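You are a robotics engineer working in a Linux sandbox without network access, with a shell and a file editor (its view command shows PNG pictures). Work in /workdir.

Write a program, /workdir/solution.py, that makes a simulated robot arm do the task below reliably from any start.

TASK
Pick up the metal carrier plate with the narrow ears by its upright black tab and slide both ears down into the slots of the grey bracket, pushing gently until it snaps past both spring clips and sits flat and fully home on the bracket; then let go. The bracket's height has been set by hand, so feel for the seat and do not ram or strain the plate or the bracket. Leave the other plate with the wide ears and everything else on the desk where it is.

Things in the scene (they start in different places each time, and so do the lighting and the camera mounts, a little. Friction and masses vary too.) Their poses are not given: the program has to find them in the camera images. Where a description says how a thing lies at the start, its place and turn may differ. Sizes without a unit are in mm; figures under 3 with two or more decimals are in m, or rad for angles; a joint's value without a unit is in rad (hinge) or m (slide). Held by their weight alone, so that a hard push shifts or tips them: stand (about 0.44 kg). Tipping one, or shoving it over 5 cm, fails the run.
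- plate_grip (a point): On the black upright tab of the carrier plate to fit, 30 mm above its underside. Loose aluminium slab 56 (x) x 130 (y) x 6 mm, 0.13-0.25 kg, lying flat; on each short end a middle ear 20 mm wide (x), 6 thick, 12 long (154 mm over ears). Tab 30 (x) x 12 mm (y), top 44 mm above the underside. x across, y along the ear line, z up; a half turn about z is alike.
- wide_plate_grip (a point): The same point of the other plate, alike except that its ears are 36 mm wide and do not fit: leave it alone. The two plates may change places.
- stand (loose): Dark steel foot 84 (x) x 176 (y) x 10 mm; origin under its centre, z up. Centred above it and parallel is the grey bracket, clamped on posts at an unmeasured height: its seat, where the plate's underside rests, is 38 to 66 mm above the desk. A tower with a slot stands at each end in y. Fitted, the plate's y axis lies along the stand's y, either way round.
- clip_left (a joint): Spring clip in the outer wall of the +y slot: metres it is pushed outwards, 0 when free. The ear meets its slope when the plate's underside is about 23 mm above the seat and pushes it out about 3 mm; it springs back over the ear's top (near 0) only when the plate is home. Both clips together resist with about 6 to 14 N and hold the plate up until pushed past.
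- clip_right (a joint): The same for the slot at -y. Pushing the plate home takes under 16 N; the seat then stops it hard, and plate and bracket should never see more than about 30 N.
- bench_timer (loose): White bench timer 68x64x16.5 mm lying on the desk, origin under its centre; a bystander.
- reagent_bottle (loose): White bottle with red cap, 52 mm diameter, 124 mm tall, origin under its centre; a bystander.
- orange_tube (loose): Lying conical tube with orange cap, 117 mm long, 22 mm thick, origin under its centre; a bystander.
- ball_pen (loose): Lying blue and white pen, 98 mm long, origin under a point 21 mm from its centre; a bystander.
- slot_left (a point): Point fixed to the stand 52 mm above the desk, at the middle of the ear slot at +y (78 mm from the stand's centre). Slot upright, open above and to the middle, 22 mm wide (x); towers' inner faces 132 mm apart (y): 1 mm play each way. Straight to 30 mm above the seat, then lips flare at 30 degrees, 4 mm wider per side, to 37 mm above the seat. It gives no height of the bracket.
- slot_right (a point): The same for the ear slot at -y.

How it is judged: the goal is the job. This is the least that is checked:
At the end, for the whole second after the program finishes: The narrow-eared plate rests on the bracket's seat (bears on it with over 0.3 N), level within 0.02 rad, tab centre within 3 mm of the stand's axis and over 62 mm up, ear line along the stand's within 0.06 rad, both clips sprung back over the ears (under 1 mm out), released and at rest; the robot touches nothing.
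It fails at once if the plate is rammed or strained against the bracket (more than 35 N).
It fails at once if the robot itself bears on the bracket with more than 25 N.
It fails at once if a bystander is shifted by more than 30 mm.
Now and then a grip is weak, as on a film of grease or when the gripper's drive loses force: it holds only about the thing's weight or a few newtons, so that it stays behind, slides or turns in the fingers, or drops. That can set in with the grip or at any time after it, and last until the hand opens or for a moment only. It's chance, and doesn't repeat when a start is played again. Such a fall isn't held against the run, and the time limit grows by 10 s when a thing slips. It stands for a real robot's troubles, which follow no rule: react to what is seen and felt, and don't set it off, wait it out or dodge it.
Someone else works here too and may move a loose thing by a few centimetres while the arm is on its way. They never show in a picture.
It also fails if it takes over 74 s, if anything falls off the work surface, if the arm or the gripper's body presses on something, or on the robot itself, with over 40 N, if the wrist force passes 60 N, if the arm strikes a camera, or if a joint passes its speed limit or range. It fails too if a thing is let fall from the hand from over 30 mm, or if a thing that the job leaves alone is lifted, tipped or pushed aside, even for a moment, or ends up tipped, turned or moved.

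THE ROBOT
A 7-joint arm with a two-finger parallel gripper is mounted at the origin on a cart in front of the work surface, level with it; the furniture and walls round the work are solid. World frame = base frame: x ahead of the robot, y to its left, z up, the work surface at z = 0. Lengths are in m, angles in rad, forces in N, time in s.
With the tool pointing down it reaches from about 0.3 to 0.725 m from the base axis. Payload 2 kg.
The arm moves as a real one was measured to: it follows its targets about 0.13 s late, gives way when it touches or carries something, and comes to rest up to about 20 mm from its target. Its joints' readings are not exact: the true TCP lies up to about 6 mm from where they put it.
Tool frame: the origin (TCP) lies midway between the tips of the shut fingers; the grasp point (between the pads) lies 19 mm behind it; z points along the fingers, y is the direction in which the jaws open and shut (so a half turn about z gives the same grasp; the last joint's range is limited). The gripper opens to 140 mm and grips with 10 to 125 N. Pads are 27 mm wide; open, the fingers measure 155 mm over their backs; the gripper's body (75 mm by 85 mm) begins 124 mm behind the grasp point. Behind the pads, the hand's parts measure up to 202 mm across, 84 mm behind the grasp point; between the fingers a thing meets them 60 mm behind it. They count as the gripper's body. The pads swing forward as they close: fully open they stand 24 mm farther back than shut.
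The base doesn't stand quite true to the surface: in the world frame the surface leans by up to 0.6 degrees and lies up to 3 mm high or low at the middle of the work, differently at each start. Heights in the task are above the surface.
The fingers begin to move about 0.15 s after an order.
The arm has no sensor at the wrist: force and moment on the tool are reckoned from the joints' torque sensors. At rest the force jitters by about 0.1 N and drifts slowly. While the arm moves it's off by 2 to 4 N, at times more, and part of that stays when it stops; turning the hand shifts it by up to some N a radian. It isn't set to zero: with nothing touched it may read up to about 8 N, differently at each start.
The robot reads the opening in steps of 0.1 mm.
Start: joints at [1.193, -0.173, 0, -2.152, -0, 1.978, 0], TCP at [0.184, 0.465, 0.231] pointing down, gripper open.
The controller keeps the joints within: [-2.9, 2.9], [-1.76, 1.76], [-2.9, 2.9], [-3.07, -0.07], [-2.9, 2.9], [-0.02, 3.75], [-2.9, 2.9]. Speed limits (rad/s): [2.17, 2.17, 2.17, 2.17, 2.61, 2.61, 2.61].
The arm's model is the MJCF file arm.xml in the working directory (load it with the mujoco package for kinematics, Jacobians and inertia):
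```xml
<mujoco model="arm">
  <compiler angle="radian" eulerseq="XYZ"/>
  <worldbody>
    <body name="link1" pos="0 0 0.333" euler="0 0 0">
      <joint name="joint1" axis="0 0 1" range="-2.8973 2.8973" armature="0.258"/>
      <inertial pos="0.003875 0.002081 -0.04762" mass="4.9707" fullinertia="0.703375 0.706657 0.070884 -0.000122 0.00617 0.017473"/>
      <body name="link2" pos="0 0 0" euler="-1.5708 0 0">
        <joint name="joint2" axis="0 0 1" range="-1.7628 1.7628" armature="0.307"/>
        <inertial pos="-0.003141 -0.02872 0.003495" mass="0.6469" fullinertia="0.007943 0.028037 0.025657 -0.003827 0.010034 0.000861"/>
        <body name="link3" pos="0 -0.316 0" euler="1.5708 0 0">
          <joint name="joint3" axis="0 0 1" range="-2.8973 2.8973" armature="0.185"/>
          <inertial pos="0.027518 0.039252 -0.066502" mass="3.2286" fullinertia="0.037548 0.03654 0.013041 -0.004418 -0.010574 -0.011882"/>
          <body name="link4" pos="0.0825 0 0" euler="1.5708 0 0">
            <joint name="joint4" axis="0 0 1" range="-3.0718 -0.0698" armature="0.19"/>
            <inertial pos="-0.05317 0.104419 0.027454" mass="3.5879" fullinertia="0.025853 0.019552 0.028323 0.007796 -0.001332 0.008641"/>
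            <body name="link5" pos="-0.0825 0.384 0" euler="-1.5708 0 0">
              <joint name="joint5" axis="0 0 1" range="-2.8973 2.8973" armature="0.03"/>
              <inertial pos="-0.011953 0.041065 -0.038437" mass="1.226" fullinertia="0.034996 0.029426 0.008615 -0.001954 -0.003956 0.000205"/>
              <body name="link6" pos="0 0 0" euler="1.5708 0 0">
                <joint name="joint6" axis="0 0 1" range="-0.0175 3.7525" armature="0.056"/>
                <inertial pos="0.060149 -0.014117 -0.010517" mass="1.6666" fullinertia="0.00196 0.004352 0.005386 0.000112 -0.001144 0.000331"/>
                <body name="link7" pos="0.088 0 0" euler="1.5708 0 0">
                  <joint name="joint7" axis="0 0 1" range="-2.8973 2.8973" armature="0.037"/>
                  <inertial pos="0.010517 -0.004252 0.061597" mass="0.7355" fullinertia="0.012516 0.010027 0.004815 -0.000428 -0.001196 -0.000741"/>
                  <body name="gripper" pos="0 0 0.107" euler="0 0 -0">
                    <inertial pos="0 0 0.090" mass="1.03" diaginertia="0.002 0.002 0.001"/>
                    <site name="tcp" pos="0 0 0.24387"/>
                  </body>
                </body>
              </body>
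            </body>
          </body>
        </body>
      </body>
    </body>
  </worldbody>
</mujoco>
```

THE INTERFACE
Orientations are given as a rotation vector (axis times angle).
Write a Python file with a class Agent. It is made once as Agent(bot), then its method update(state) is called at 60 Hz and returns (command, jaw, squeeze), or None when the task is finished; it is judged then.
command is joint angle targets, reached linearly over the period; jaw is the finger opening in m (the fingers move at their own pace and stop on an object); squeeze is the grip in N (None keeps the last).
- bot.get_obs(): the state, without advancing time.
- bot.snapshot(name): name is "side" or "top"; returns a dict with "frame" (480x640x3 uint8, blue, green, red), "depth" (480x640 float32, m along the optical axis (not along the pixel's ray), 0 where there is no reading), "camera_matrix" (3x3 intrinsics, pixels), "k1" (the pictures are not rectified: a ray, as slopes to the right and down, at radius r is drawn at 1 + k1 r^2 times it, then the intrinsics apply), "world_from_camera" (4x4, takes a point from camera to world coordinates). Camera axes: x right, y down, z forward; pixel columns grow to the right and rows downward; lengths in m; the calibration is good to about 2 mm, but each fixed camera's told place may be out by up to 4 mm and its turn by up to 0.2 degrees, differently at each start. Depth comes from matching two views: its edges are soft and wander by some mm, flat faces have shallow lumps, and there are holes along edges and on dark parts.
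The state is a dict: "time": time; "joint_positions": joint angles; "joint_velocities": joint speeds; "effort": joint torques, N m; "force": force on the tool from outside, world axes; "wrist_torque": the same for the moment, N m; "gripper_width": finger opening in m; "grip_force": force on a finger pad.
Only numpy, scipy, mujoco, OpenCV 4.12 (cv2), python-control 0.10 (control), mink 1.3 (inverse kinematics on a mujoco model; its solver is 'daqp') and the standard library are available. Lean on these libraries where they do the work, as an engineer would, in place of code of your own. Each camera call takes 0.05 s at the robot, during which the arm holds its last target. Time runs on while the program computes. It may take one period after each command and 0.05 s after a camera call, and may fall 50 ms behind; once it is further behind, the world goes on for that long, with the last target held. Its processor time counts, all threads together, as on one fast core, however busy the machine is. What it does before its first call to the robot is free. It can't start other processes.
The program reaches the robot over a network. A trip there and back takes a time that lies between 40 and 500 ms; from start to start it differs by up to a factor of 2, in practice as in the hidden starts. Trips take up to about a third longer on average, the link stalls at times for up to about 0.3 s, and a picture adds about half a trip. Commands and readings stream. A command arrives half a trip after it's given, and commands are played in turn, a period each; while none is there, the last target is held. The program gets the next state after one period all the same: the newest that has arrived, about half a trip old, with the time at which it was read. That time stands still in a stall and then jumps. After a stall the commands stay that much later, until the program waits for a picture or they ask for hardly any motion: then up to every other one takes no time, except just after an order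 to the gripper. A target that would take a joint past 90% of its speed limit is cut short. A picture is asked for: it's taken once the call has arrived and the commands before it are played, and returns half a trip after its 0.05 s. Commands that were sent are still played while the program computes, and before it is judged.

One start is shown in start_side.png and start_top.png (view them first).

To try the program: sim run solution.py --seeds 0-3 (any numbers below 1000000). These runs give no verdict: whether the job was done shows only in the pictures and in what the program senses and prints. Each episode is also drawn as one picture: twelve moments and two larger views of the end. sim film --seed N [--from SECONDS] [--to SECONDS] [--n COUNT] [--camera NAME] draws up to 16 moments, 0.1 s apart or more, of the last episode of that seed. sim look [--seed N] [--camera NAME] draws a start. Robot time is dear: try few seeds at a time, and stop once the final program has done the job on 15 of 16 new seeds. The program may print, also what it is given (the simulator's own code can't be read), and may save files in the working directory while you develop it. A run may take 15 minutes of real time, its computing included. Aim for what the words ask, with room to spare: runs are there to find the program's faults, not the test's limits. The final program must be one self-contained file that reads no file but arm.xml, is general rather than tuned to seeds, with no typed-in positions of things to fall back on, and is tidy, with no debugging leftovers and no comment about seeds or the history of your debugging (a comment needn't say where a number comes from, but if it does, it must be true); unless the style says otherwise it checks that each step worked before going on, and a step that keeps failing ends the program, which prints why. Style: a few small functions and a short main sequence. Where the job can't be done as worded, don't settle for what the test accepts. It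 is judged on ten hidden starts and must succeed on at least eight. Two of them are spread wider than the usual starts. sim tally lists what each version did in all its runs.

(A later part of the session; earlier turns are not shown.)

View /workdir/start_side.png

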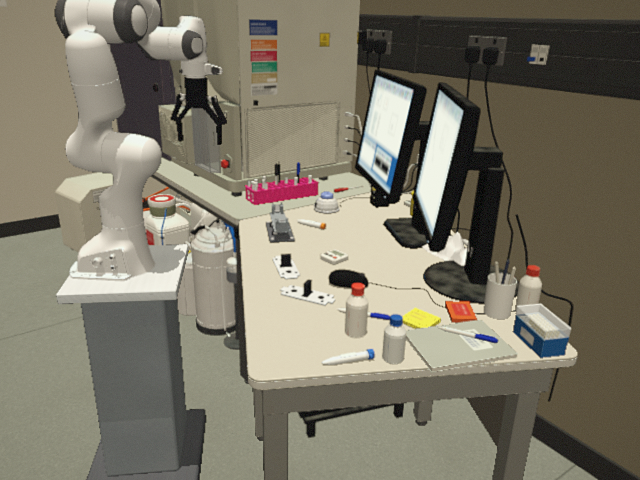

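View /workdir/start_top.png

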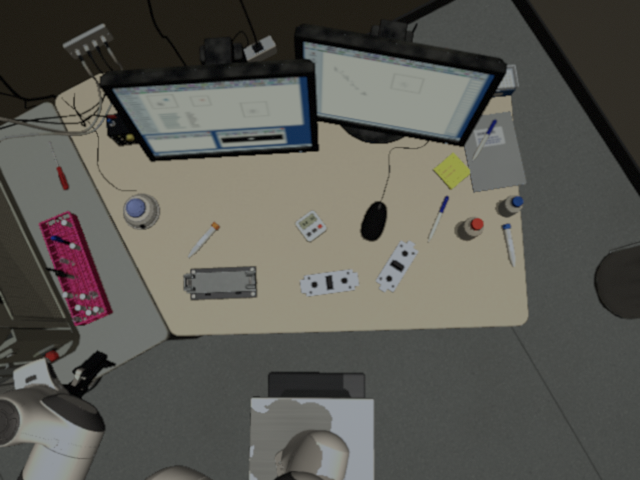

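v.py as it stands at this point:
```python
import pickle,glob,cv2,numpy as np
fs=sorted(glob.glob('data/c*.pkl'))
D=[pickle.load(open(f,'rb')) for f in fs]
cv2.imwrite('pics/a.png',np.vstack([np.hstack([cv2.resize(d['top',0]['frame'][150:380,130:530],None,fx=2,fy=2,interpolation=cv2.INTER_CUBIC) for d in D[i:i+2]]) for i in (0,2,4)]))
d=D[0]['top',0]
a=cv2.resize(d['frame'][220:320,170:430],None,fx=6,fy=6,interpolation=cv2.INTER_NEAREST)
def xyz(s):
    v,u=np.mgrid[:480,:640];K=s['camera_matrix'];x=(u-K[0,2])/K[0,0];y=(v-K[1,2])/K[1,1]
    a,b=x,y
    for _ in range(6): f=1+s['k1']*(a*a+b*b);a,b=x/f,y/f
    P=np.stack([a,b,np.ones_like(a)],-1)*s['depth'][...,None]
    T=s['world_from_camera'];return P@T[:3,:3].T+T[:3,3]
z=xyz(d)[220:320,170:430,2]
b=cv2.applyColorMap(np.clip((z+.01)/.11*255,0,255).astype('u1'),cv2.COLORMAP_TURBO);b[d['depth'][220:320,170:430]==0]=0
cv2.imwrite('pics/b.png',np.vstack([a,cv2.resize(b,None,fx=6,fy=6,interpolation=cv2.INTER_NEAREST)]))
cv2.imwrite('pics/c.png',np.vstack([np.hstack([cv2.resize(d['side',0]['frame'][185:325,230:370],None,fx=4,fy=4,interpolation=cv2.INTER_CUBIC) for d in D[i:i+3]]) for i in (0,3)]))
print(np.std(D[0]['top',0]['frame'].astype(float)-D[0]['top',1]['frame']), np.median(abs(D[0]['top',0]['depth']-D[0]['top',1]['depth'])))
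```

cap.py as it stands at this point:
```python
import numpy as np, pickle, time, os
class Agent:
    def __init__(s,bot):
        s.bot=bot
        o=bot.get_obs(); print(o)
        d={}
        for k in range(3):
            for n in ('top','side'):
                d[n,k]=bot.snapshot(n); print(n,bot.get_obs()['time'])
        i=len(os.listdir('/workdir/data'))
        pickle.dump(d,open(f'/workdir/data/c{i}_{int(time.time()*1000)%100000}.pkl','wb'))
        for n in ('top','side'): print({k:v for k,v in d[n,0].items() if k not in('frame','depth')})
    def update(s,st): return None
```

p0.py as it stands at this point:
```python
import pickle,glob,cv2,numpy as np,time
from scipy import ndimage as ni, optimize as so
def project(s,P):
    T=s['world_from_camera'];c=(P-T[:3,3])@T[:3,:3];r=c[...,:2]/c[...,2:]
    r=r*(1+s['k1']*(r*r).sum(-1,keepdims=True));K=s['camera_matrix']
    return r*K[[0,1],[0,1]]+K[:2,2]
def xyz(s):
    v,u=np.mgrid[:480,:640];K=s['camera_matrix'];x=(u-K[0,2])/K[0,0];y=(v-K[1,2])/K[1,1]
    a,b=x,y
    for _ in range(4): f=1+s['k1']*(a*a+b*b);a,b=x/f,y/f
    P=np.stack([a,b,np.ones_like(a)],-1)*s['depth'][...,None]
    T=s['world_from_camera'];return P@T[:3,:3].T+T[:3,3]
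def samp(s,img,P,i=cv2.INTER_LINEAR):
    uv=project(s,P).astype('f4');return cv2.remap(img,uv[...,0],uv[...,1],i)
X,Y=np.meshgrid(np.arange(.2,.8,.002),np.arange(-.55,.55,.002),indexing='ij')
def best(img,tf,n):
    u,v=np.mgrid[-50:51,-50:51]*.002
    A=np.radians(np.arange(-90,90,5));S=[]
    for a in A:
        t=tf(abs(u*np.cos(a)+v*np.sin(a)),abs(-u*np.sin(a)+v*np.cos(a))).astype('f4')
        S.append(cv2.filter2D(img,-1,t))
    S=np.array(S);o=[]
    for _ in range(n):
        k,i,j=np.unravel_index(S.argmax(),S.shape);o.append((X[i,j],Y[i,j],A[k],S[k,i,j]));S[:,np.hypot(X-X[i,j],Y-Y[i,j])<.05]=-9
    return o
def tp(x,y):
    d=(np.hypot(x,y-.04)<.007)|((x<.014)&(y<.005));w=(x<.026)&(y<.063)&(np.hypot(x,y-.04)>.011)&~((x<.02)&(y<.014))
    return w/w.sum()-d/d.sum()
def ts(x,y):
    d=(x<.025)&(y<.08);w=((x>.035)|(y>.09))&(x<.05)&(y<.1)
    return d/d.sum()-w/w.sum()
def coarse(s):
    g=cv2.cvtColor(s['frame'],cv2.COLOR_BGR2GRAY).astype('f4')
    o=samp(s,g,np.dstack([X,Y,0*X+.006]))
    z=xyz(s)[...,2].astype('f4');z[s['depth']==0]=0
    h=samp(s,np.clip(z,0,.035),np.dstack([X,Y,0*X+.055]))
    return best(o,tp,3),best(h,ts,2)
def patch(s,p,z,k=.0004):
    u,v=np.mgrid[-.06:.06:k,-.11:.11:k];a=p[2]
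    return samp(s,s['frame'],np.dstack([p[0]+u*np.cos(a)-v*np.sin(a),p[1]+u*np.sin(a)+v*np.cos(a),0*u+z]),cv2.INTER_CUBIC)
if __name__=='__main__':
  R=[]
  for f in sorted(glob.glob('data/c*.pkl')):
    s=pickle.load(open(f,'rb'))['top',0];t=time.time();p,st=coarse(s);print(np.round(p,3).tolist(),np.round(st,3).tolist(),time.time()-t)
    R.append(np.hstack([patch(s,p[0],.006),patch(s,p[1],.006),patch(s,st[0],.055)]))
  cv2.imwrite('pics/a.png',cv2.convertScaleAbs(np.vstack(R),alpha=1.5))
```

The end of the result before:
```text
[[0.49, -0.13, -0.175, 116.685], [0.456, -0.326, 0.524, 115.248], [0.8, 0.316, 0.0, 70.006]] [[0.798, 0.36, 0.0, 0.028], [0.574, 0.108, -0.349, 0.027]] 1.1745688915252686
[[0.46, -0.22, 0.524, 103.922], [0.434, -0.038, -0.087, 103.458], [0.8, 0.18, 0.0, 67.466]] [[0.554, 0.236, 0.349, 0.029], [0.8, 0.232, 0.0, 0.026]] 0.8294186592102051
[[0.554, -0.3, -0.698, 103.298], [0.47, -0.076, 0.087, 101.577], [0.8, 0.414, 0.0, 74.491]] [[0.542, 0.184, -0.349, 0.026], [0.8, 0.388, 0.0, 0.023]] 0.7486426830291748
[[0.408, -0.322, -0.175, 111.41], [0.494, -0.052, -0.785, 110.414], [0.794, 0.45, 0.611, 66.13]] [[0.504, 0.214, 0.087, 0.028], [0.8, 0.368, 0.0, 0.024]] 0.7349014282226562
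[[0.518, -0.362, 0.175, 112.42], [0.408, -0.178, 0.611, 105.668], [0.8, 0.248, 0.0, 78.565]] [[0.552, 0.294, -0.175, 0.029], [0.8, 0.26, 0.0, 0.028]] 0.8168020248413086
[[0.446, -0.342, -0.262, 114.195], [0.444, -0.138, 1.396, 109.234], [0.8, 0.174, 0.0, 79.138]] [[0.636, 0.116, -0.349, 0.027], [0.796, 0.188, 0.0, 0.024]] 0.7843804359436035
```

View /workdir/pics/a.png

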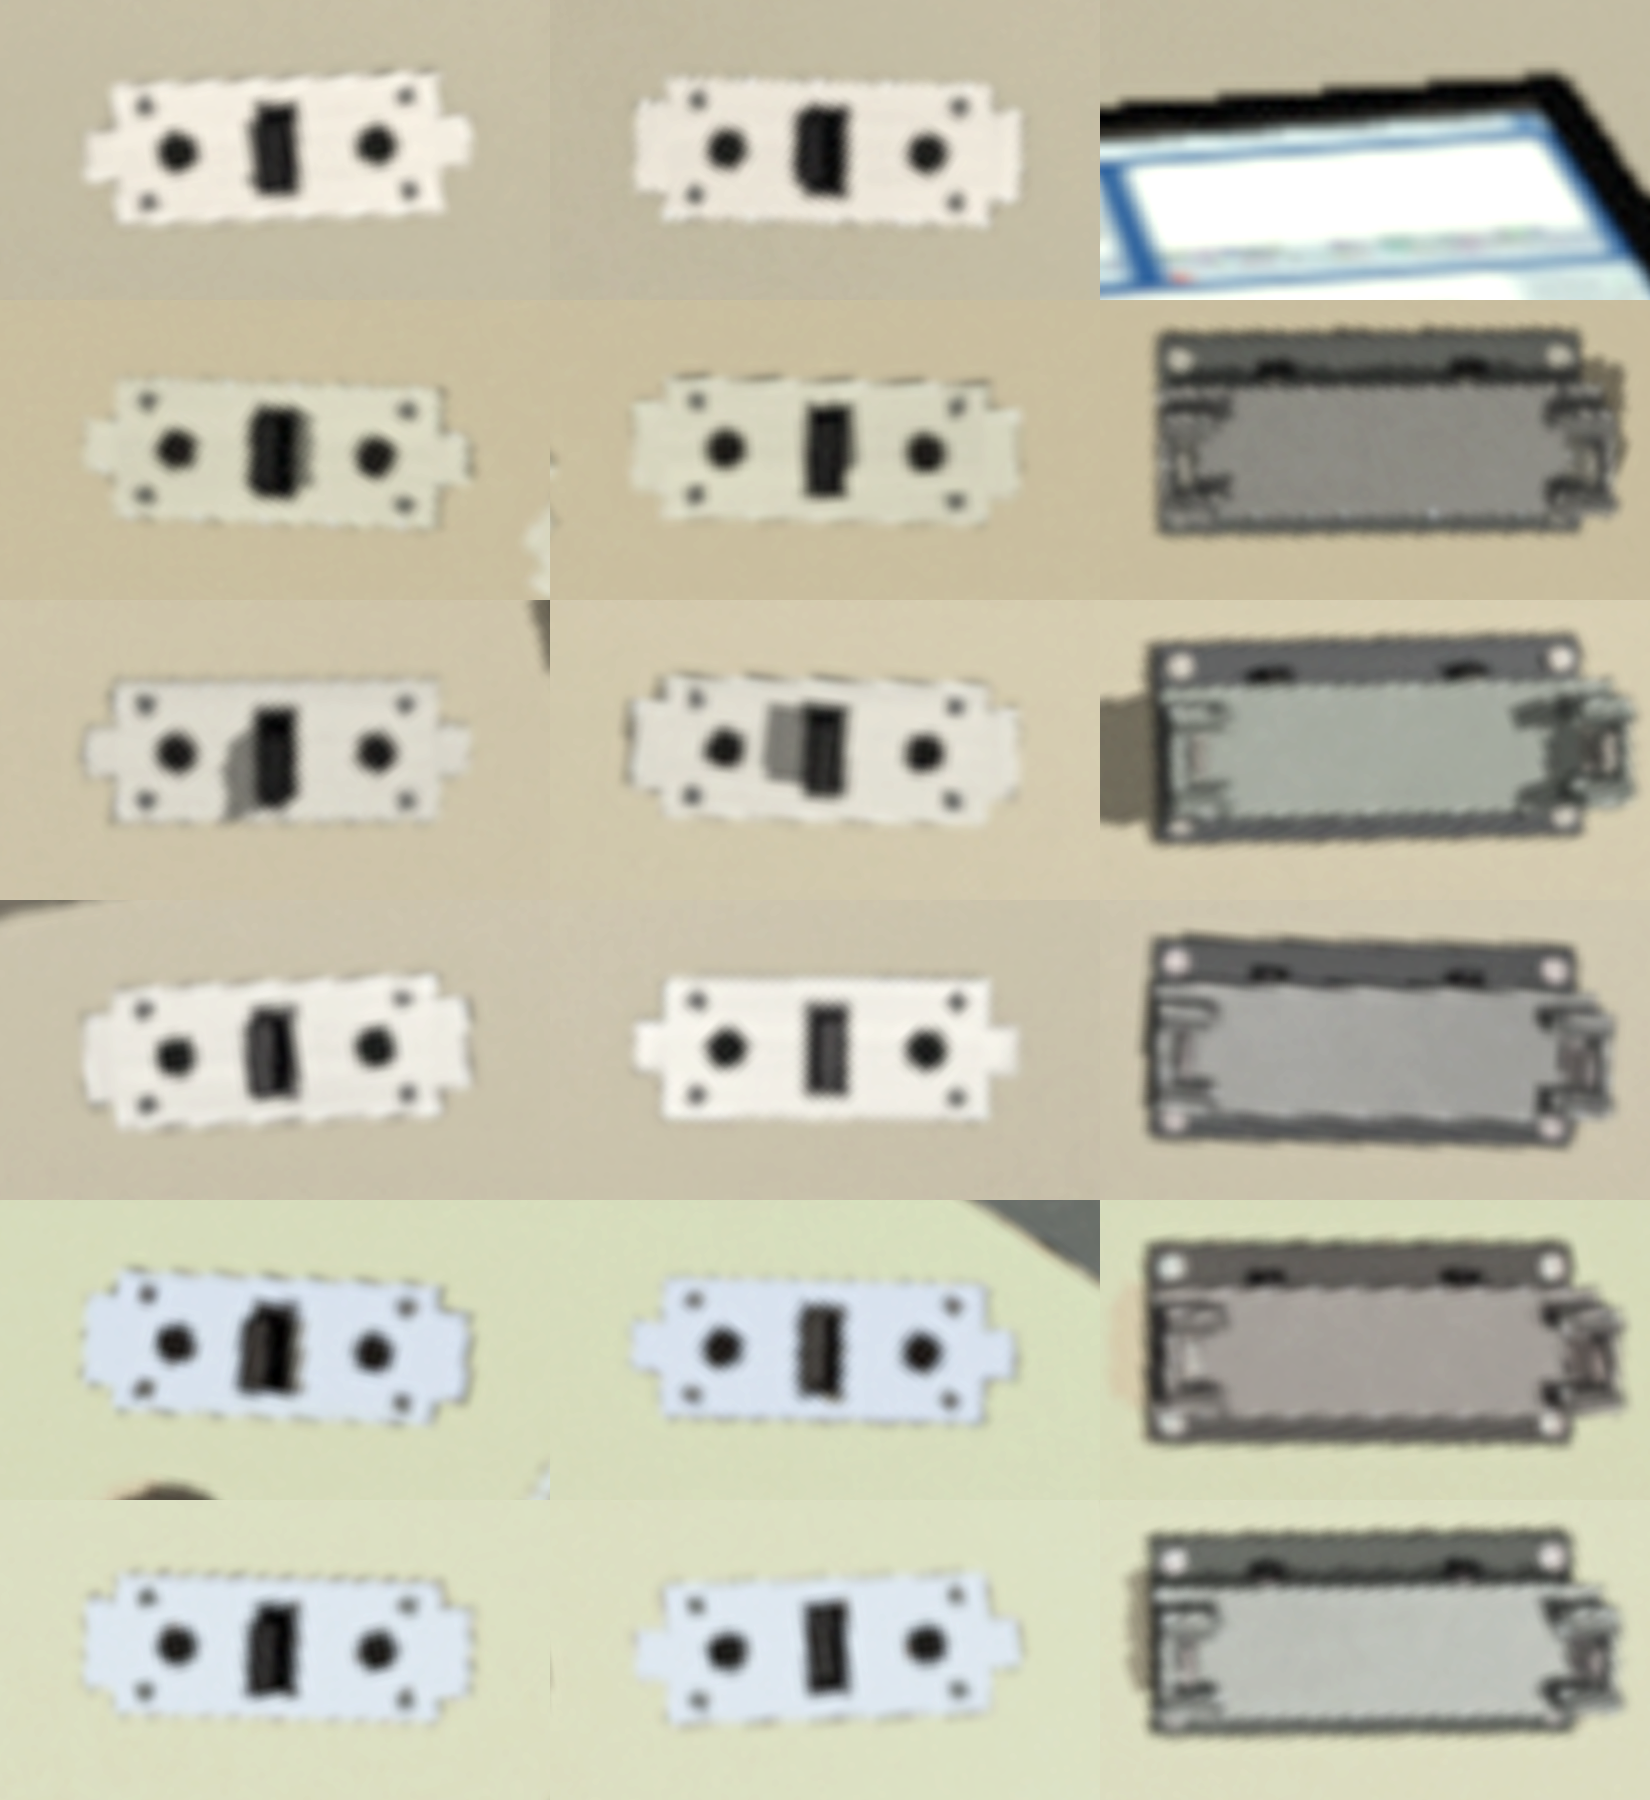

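```bash
cd /workdir; cat > v2.py <<'E'
from p0 import *
import mujoco
d=pickle.load(open(sorted(glob.glob('data/c*.pkl'))[5],'rb'))
H=np.zeros((500,750),'f4')
for n in('top','side'):
  for k in range(3):
    P=xyz(d[n,k])[d[n,k]['depth']>0]; i=((1-P[:,0])/.002).astype(int);j=((.8-P[:,1])/.002).astype(int);m=(i>=0)&(i<500)&(j>=0)&(j<750)&(P[:,2]<.6)
    np.maximum.at(H,(i[m],j[m]),P[m,2])
im=cv2.resize(cv2.applyColorMap((H/.6*255).astype('u1'),cv2.COLORMAP_TURBO),None,fx=2,fy=2)
for x in np.arange(.1,1,.1): cv2.line(im,(0,int((1-x)*1000)),(1500,int((1-x)*1000)),(255,255,255));cv2.putText(im,'%.1f'%x,(0,int((1-x)*1000)),0,.5,(255,255,255))
for y in np.arange(-.6,.8,.2): cv2.line(im,(int((.8-y)*1000),0),(int((.8-y)*1000),1000),(255,255,255));cv2.putText(im,'%.1f'%y,(int((.8-y)*1000),990),0,.5,(255,255,255))
cv2.imwrite('pics/a.png',im)
m=mujoco.MjModel.from_xml_path('arm.xml');dd=mujoco.MjData(m);dd.qpos[:]=[1.193,-.173,0,-2.152,0,1.978,0];mujoco.mj_forward(m,dd);print(dd.site_xpos,dd.site_xmat.reshape(3,3))
for f in sorted(glob.glob('data/c*.pkl')):
  d=pickle.load(open(f,'rb'))
  for n in('top','side'):
    P=xyz(d[n,0]).reshape(-1,3);P=P[(P[:,0]>.38)&(P[:,0]<.7)&(abs(P[:,1])<.35)&(abs(P[:,2])<.025)]
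    A=np.c_[P[:,0]-.5,P[:,1],np.ones(len(P))];w=np.ones(len(P),bool)
    for _ in range(4): c=np.linalg.lstsq(A[w],P[w,2],rcond=None)[0];w=abs(A@c-P[:,2])<.008
    print(n,np.round(c*1000,1),end='  ')
  print()
E
python v2.py
```

View /workdir/pics/a.png

```text
[[0.18432897 0.46448129 0.23081489]] [[ 3.68871734e-01  9.29480233e-01 -3.75598273e-04]
 [ 9.29479771e-01 -3.68871925e-01 -9.26810646e-04]
 [-9.99999833e-04 -7.23674693e-06 -9.99999500e-01]]
top [3.  3.4 0. ]  side [1.3 9.3 3. ]  
top [-14.3   0.3  -0.8]  side [-5.5 -1.2  2.2]  
top [6.  7.6 1.1]  side [6.7 7.6 5.2]  
top [ 7.1 -1.2  3. ]  side [ 9.9 -3.  -6.5]  
top [-2.8  7.5 -4.8]  side [-7.7  7.9  7.5]  
top [-5.4 -0.5  2.6]  side [-2.1  2.5  5.4]
```

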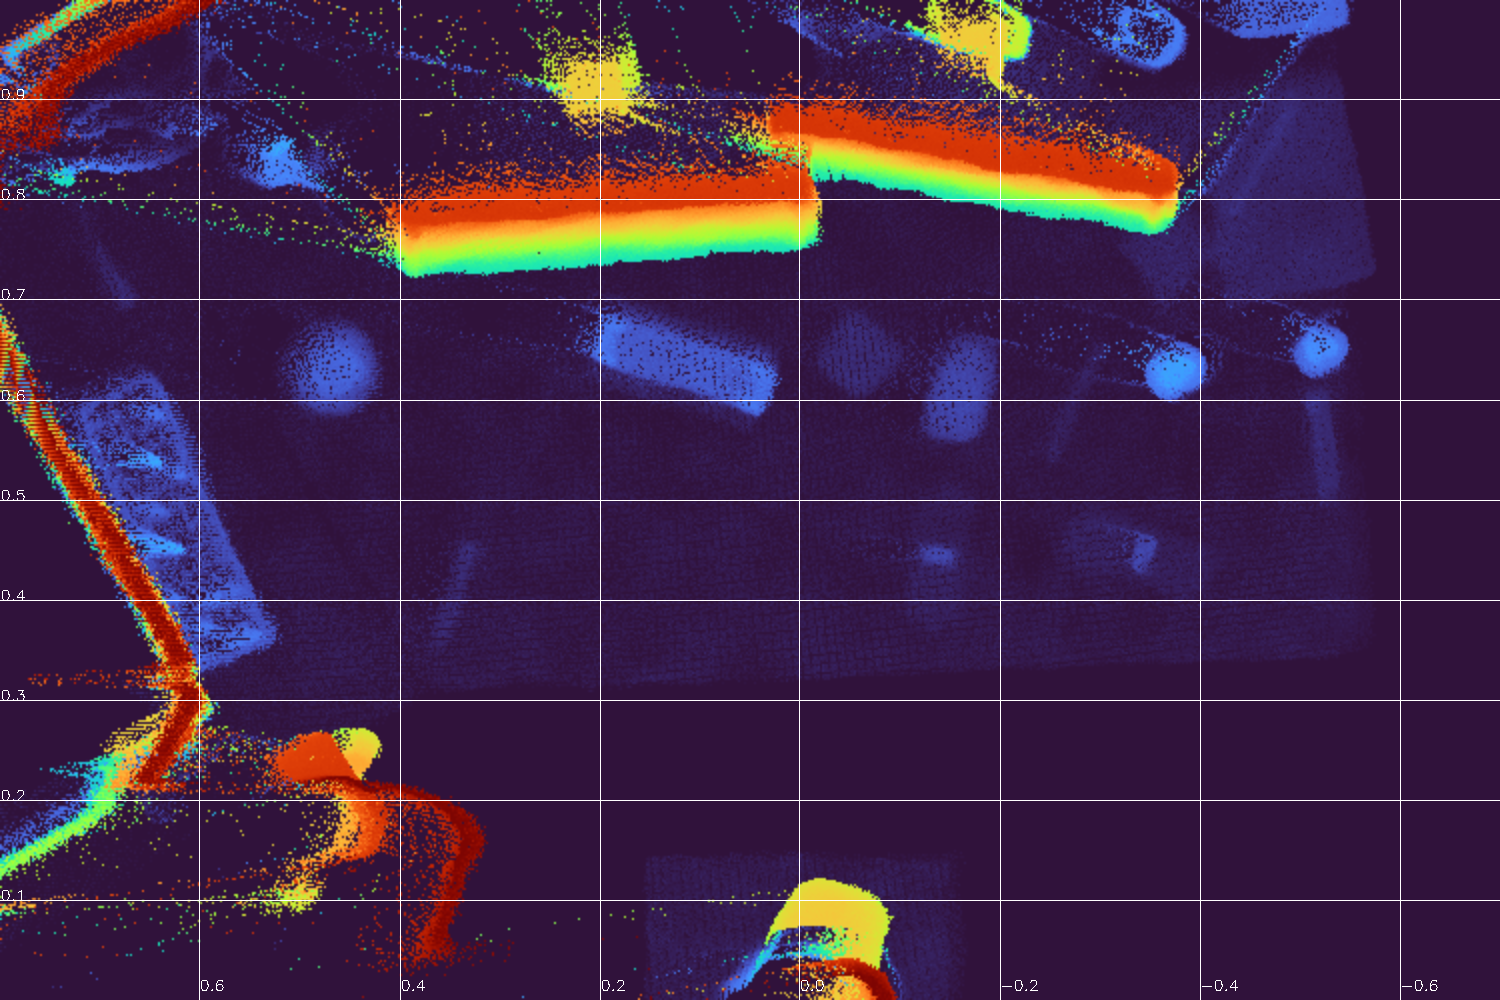

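```bash
cd /workdir; cat > exp1.py <<'E'
import numpy as np, mujoco, pickle, sys, os, time
sys.path.insert(0,'/workdir')
from scipy.spatial.transform import Rotation as Ro
E
sed -n '1,/^def patch/p' p0.py | sed '$d' | sed 's/np.arange(.2,.8,.002)/np.arange(.3,.72,.002)/' >> exp1.py
cat >> exp1.py <<'E'
M=mujoco.MjModel.from_xml_path('arm.xml');D=mujoco.MjData(M)
def fk(q):
    D.qpos[:]=q;mujoco.mj_kinematics(M,D);mujoco.mj_comPos(M,D);J=np.zeros((6,7));mujoco.mj_jacSite(M,D,J[:3],J[3:],0)
    return D.site_xpos[0].copy(),D.site_xmat[0].reshape(3,3).copy(),J
def ik(p,q):
    c,s=np.cos(p[3]),np.sin(p[3]);R=np.array([[c,s,0],[s,-c,0],[0,0,-1]]);q=q.copy();F=[0,1,3,4,5,6]
    for _ in range(2):
        x,r,J=fk(q);q[F]+=np.linalg.solve(J[:,F],np.r_[p[:3]-x,Ro.from_matrix(R@r.T).as_rotvec()])
    return q
class Agent:
    def __init__(s,bot):
        s.bot=bot;s.st=bot.get_obs();s.q=s.st['joint_positions'].copy();s.p=np.r_[fk(s.q)[0],1.193];s.off=np.zeros(7);s.jaw=.05;s.log=[];s.pics={};s.tag='';s.g=s.run()
    def update(s,st):
        s.st=st
        try: next(s.g)
        except StopIteration:
            pickle.dump((s.log,s.pics),open('/workdir/data/e%d.pkl'%len([f for f in os.listdir('/workdir/data') if f[0]=='e']),'wb'));return None
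        s.q=ik(s.p,s.q);s.log.append(dict(st,qd=s.q.copy(),cmd=s.q+s.off,tag=s.tag));return s.q+s.off,s.jaw,60
    def move(s,g,T):
        a=s.p.copy();g=np.array(g);n=int(T*60)
        for i in range(1,n+1):
            u=i/n;s.p=a+(g-a)*u**3*(10-15*u+6*u*u);yield
    def wait(s,T,k=0):
        for i in range(int(T*60)):
            s.off+=k/60*(s.q-s.st['joint_positions']);yield
    def snap(s,n): s.pics[n]=dict(top=s.bot.snapshot('top'),side=s.bot.snapshot('side'),q=s.st['joint_positions'])
    def run(s):
        s.snap('start');pl,st=coarse(s.pics['start']['top']);print(pl,st);p=pl[0];st=st[0]
        s.tag='go';yield from s.move([p[0],p[1],.16,p[2]],3);yield from s.move([p[0],p[1],.07,p[2]],1);yield from s.wait(.7)
        s.tag='int';yield from s.wait(2,2);s.snap('hover')
        s.tag='down';f0=s.st['force'][2]
        while s.st['force'][2]-f0<12 and s.p[2]>-.04: s.p[2]-=.02/60;yield
        yield from s.wait(.6);z=fk(s.st['joint_positions'])[0][2];print('touch',z)
        s.tag='up';yield from s.move([p[0],p[1],z+.008,p[2]],.6);yield from s.wait(.3);yield from s.wait(1,2)
        s.tag='grip';s.jaw=0;yield from s.wait(1.5);s.snap('grip');print(s.st['gripper_width'])
        s.tag='lift';yield from s.move([p[0],p[1],.16,p[2]],1.5);yield from s.wait(.5);s.snap('lift')
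        s.tag='carry';yield from s.move([st[0],st[1],.16,st[2]],2);yield from s.move([st[0],st[1],.135,st[2]],.6);yield from s.wait(.4);yield from s.wait(2,2);s.snap('over')
        s.tag='ins';f0=s.st['force'][2]
        while s.st['force'][2]-f0<20 and s.p[2]>-.02: s.p[2]-=.015/60;yield
        yield from s.wait(.6);s.snap('in')
        s.tag='rel';z=fk(s.st['joint_positions'])[0][2];yield from s.move([st[0],st[1],z,st[2]],.6);s.jaw=.05;yield from s.wait(1)
        yield from s.move([st[0],st[1],.2,st[2]],1);yield from s.move([.3,.35,.2,st[2]],1.5);yield from s.wait(.5);s.snap('end')
E
sim run exp1.py --seeds 1-2; ls pics data
```

```text
seed 1: ran (37.08 s, 0.38 s of it while the program computed)
  peaks (forces smoothed over 0.04 s; joint_speed as a share of its limit): {'wrist_N': 21.15, 'joint_speed': 0.61}
  printed:
    [(np.float64(0.46000000000000013), np.float64(-0.21999999999999975), np.float64(0.5235987755982988), np.float32(103.92216)), (np.float64(0.4340000000000001), np.float64(-0.03799999999999959), np.float64(-0.08726646259971647), np.float32(103.45835)), (np.float64(0.6220000000000003), np.float64(-0.14199999999999968), np.float64(1.1344640137963142), np.float32(54.71421))] [(np.float64(0.5540000000000003), np.float64(0.23600000000000065), np.float64(0.3490658503988659), np.float32(0.029329887)), (np.float64(0.5400000000000003), np.float64(0.2840000000000007), np.float64(0.3490658503988659), np.float32(0.021344148))]
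    touch 0.004491243381844284
    0.009476
seed 2: ran (36.64 s, 0.47 s of it while the program computed)
  peaks (forces smoothed over 0.04 s; joint_speed as a share of its limit): {'wrist_N': 20.8, 'joint_speed': 0.65}; upsets: ['plate was moved 19 mm at 3.2 s']
  printed:
    [(np.float64(0.5540000000000003), np.float64(-0.2999999999999998), np.float64(-0.6981317007977318), np.float32(103.29815)), (np.float64(0.47000000000000014), np.float64(-0.07599999999999962), np.float64(0.08726646259971647), np.float32(101.57744)), (np.float64(0.3), np.float64(0.3740000000000008), np.float64(0.0), np.float32(61.63658))] [(np.float64(0.5420000000000003), np.float64(0.1840000000000006), np.float64(-0.3490658503988659), np.float32(0.026108919)), (np.float64(0.6440000000000003), np.float64(-0.45999999999999996), np.float64(0.2617993877991494), np.float32(0.022458296))]
    touch 0.0009414665686972579
    0.008754999999999999
seed 1 drawn, picture: /workdir/pics/film_8_1.png
seed 2 drawn, picture: /workdir/pics/film_8_2.png
2 run
data:
c0_81846.pkl
c1_82414.pkl
c2_82621.pkl
c3_82777.pkl
c4_95199.pkl
c5_95254.pkl
e0.pkl
e1.pkl

pics:
a.png
b.png
c.png
film_8_1.png
film_8_2.png
```

```bash
cd /workdir; cat > pl.py <<'E'
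import sys,pickle,numpy as np,matplotlib;matplotlib.use('Agg');import matplotlib.pyplot as plt
from exp1 import fk,Ro
fig,A=plt.subplots(5,len(sys.argv)-1,figsize=(20,14),squeeze=False)
for f,a in zip(sys.argv[1:],A.T):
    L,_=pickle.load(open(f,'rb'));t=np.array([l['time'] for l in L])
    x=np.array([fk(l['joint_positions'])[0] for l in L]);d=np.array([fk(l['qd'])[0] for l in L]);c=np.array([fk(l['cmd'])[0] for l in L])
    r=np.array([Ro.from_matrix(fk(l['joint_positions'])[1]@fk(l['qd'])[1].T).as_rotvec() for l in L])
    a[0].plot(t,x[:,2],t,c[:,2]);a[0].set_ylim(-.04,.2);a[1].plot(t,(x-d)*1000);a[1].set_ylim(-20,20);a[2].plot(t,r);a[2].set_ylim(-.06,.06);a[3].plot(t,[l['force'] for l in L]);a[4].plot(t,[l['joint_positions']-l['cmd'] for l in L]);a[4].set_ylim(-.06,.06);a[4].legend(range(1,8))
    for k in a:k.grid()
plt.tight_layout();plt.savefig('pics/a.png',dpi=90)
E
python pl.py data/e0.pkl data/e1.pkl
```

View /workdir/pics/a.png

View /workdir/pics/film_8_1.png

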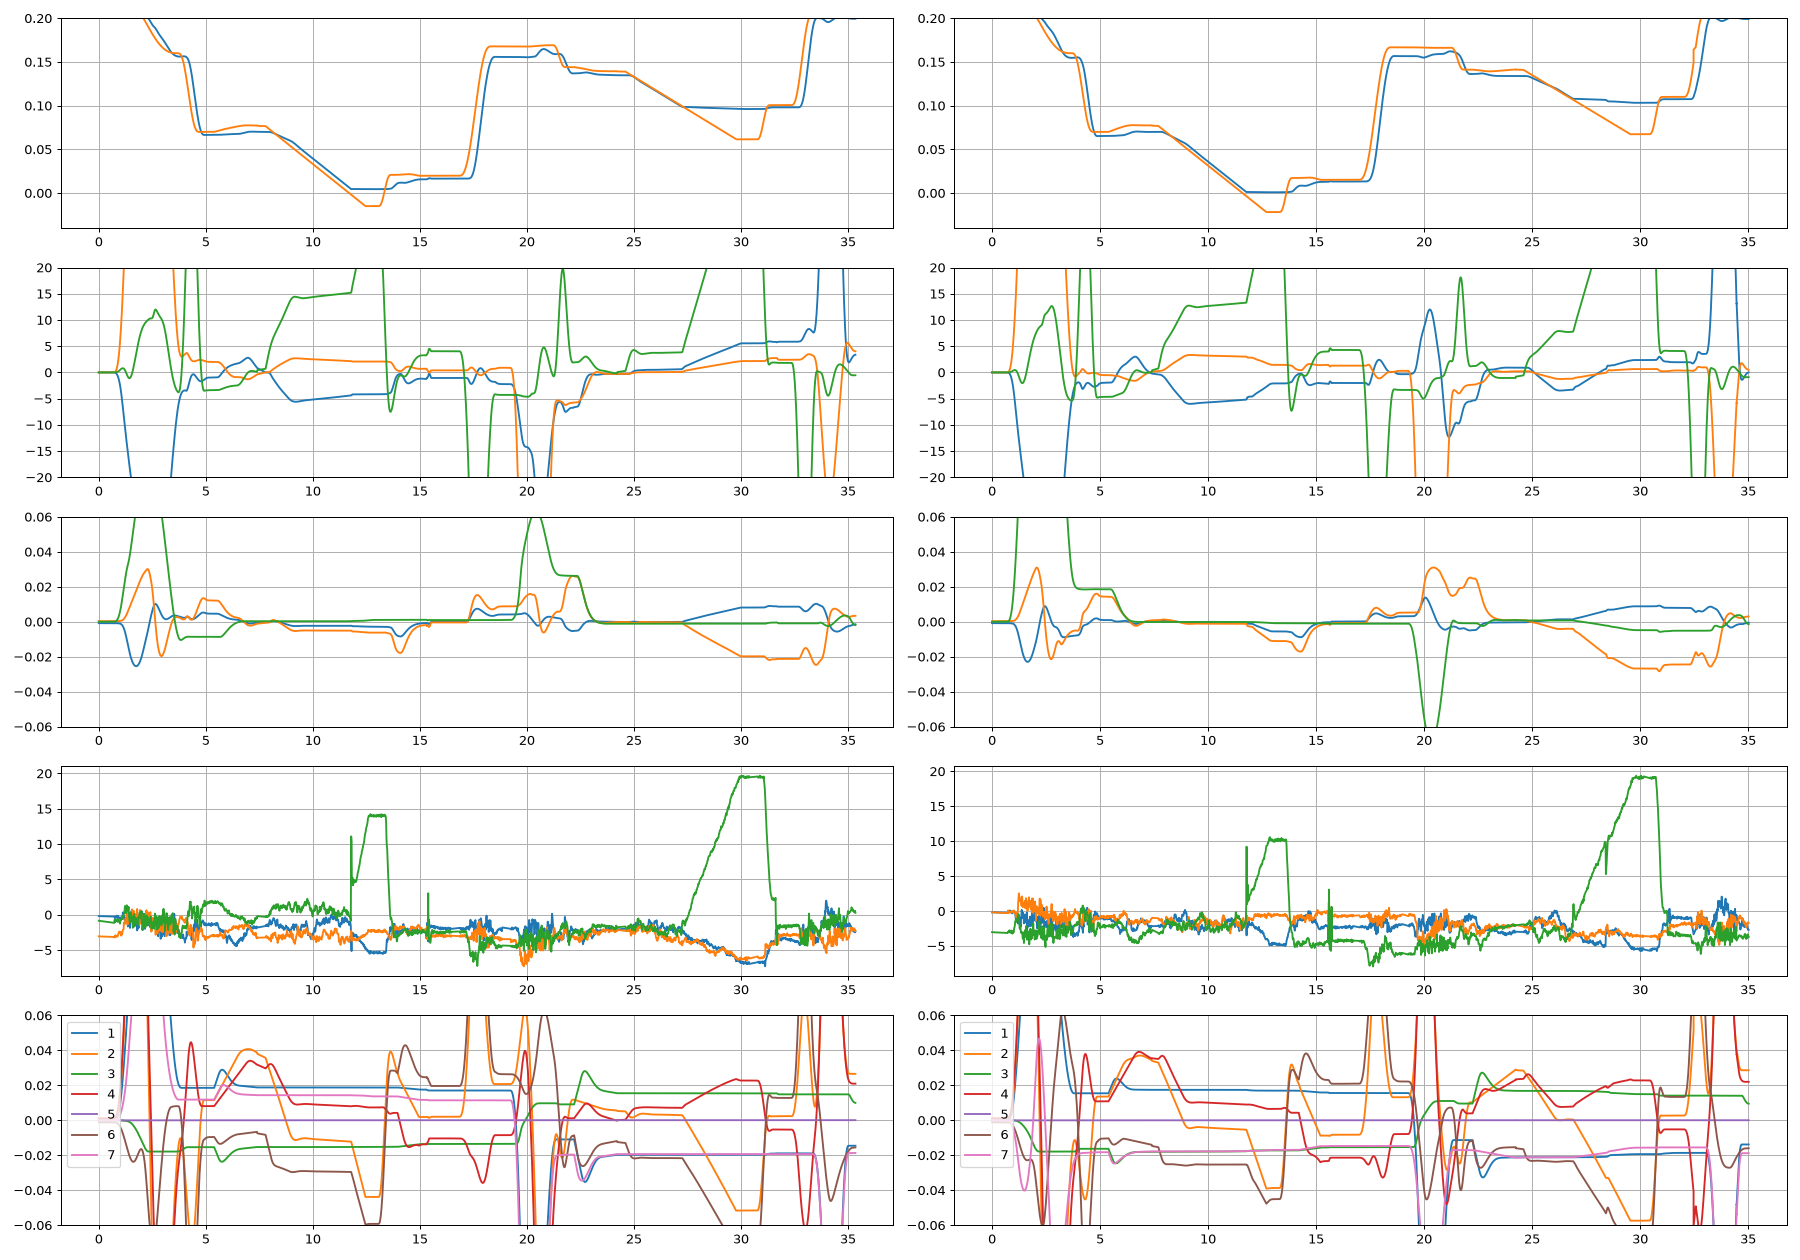

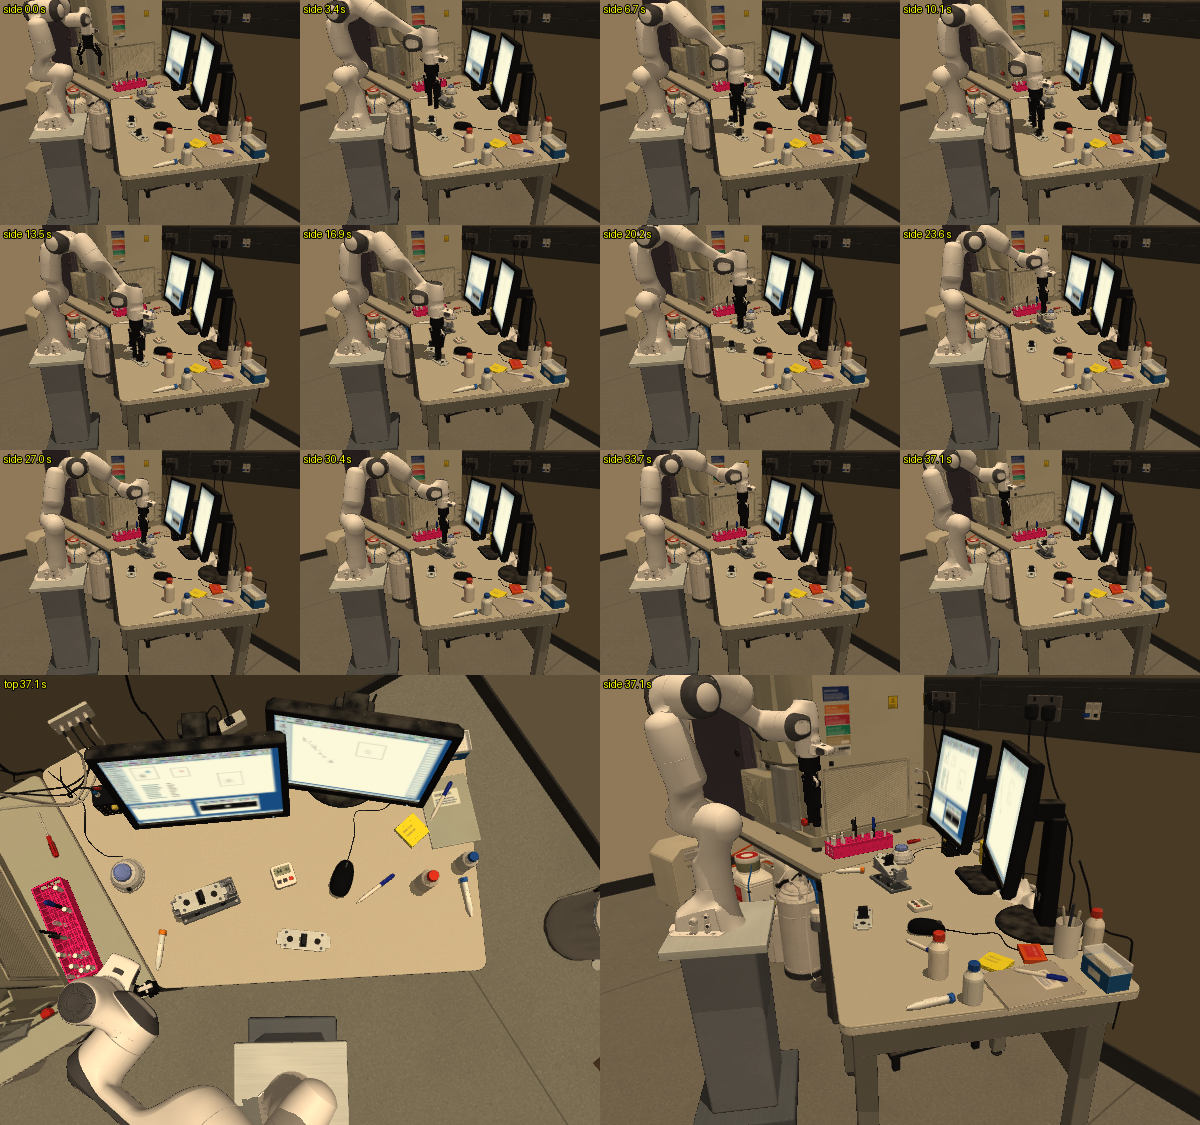

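```bash
cd /workdir; cat > v3.py <<'E'
from p0 import *
from exp1 import fk
R=[]
for f in('data/e0.pkl','data/e1.pkl'):
  L,P=pickle.load(open(f,'rb'))
  for c in('top','side'):
    r=[]
    for n in('hover','grip','lift','over','in','end'):
        x=fk(P[n if n!='end' else 'in']['q'])[0];u,v=project(P[n][c],x-[0,0,.02]).astype(int)
        r.append(cv2.resize(P[n][c]['frame'][v-50:v+50,u-45:u+45],(315,350),interpolation=cv2.INTER_CUBIC))
    R.append(cv2.convertScaleAbs(np.hstack(r),alpha=1.5 if c=='top' else 1))
cv2.imwrite('pics/a.png',np.vstack(R))
E
python v3.py
```

View /workdir/pics/a.png

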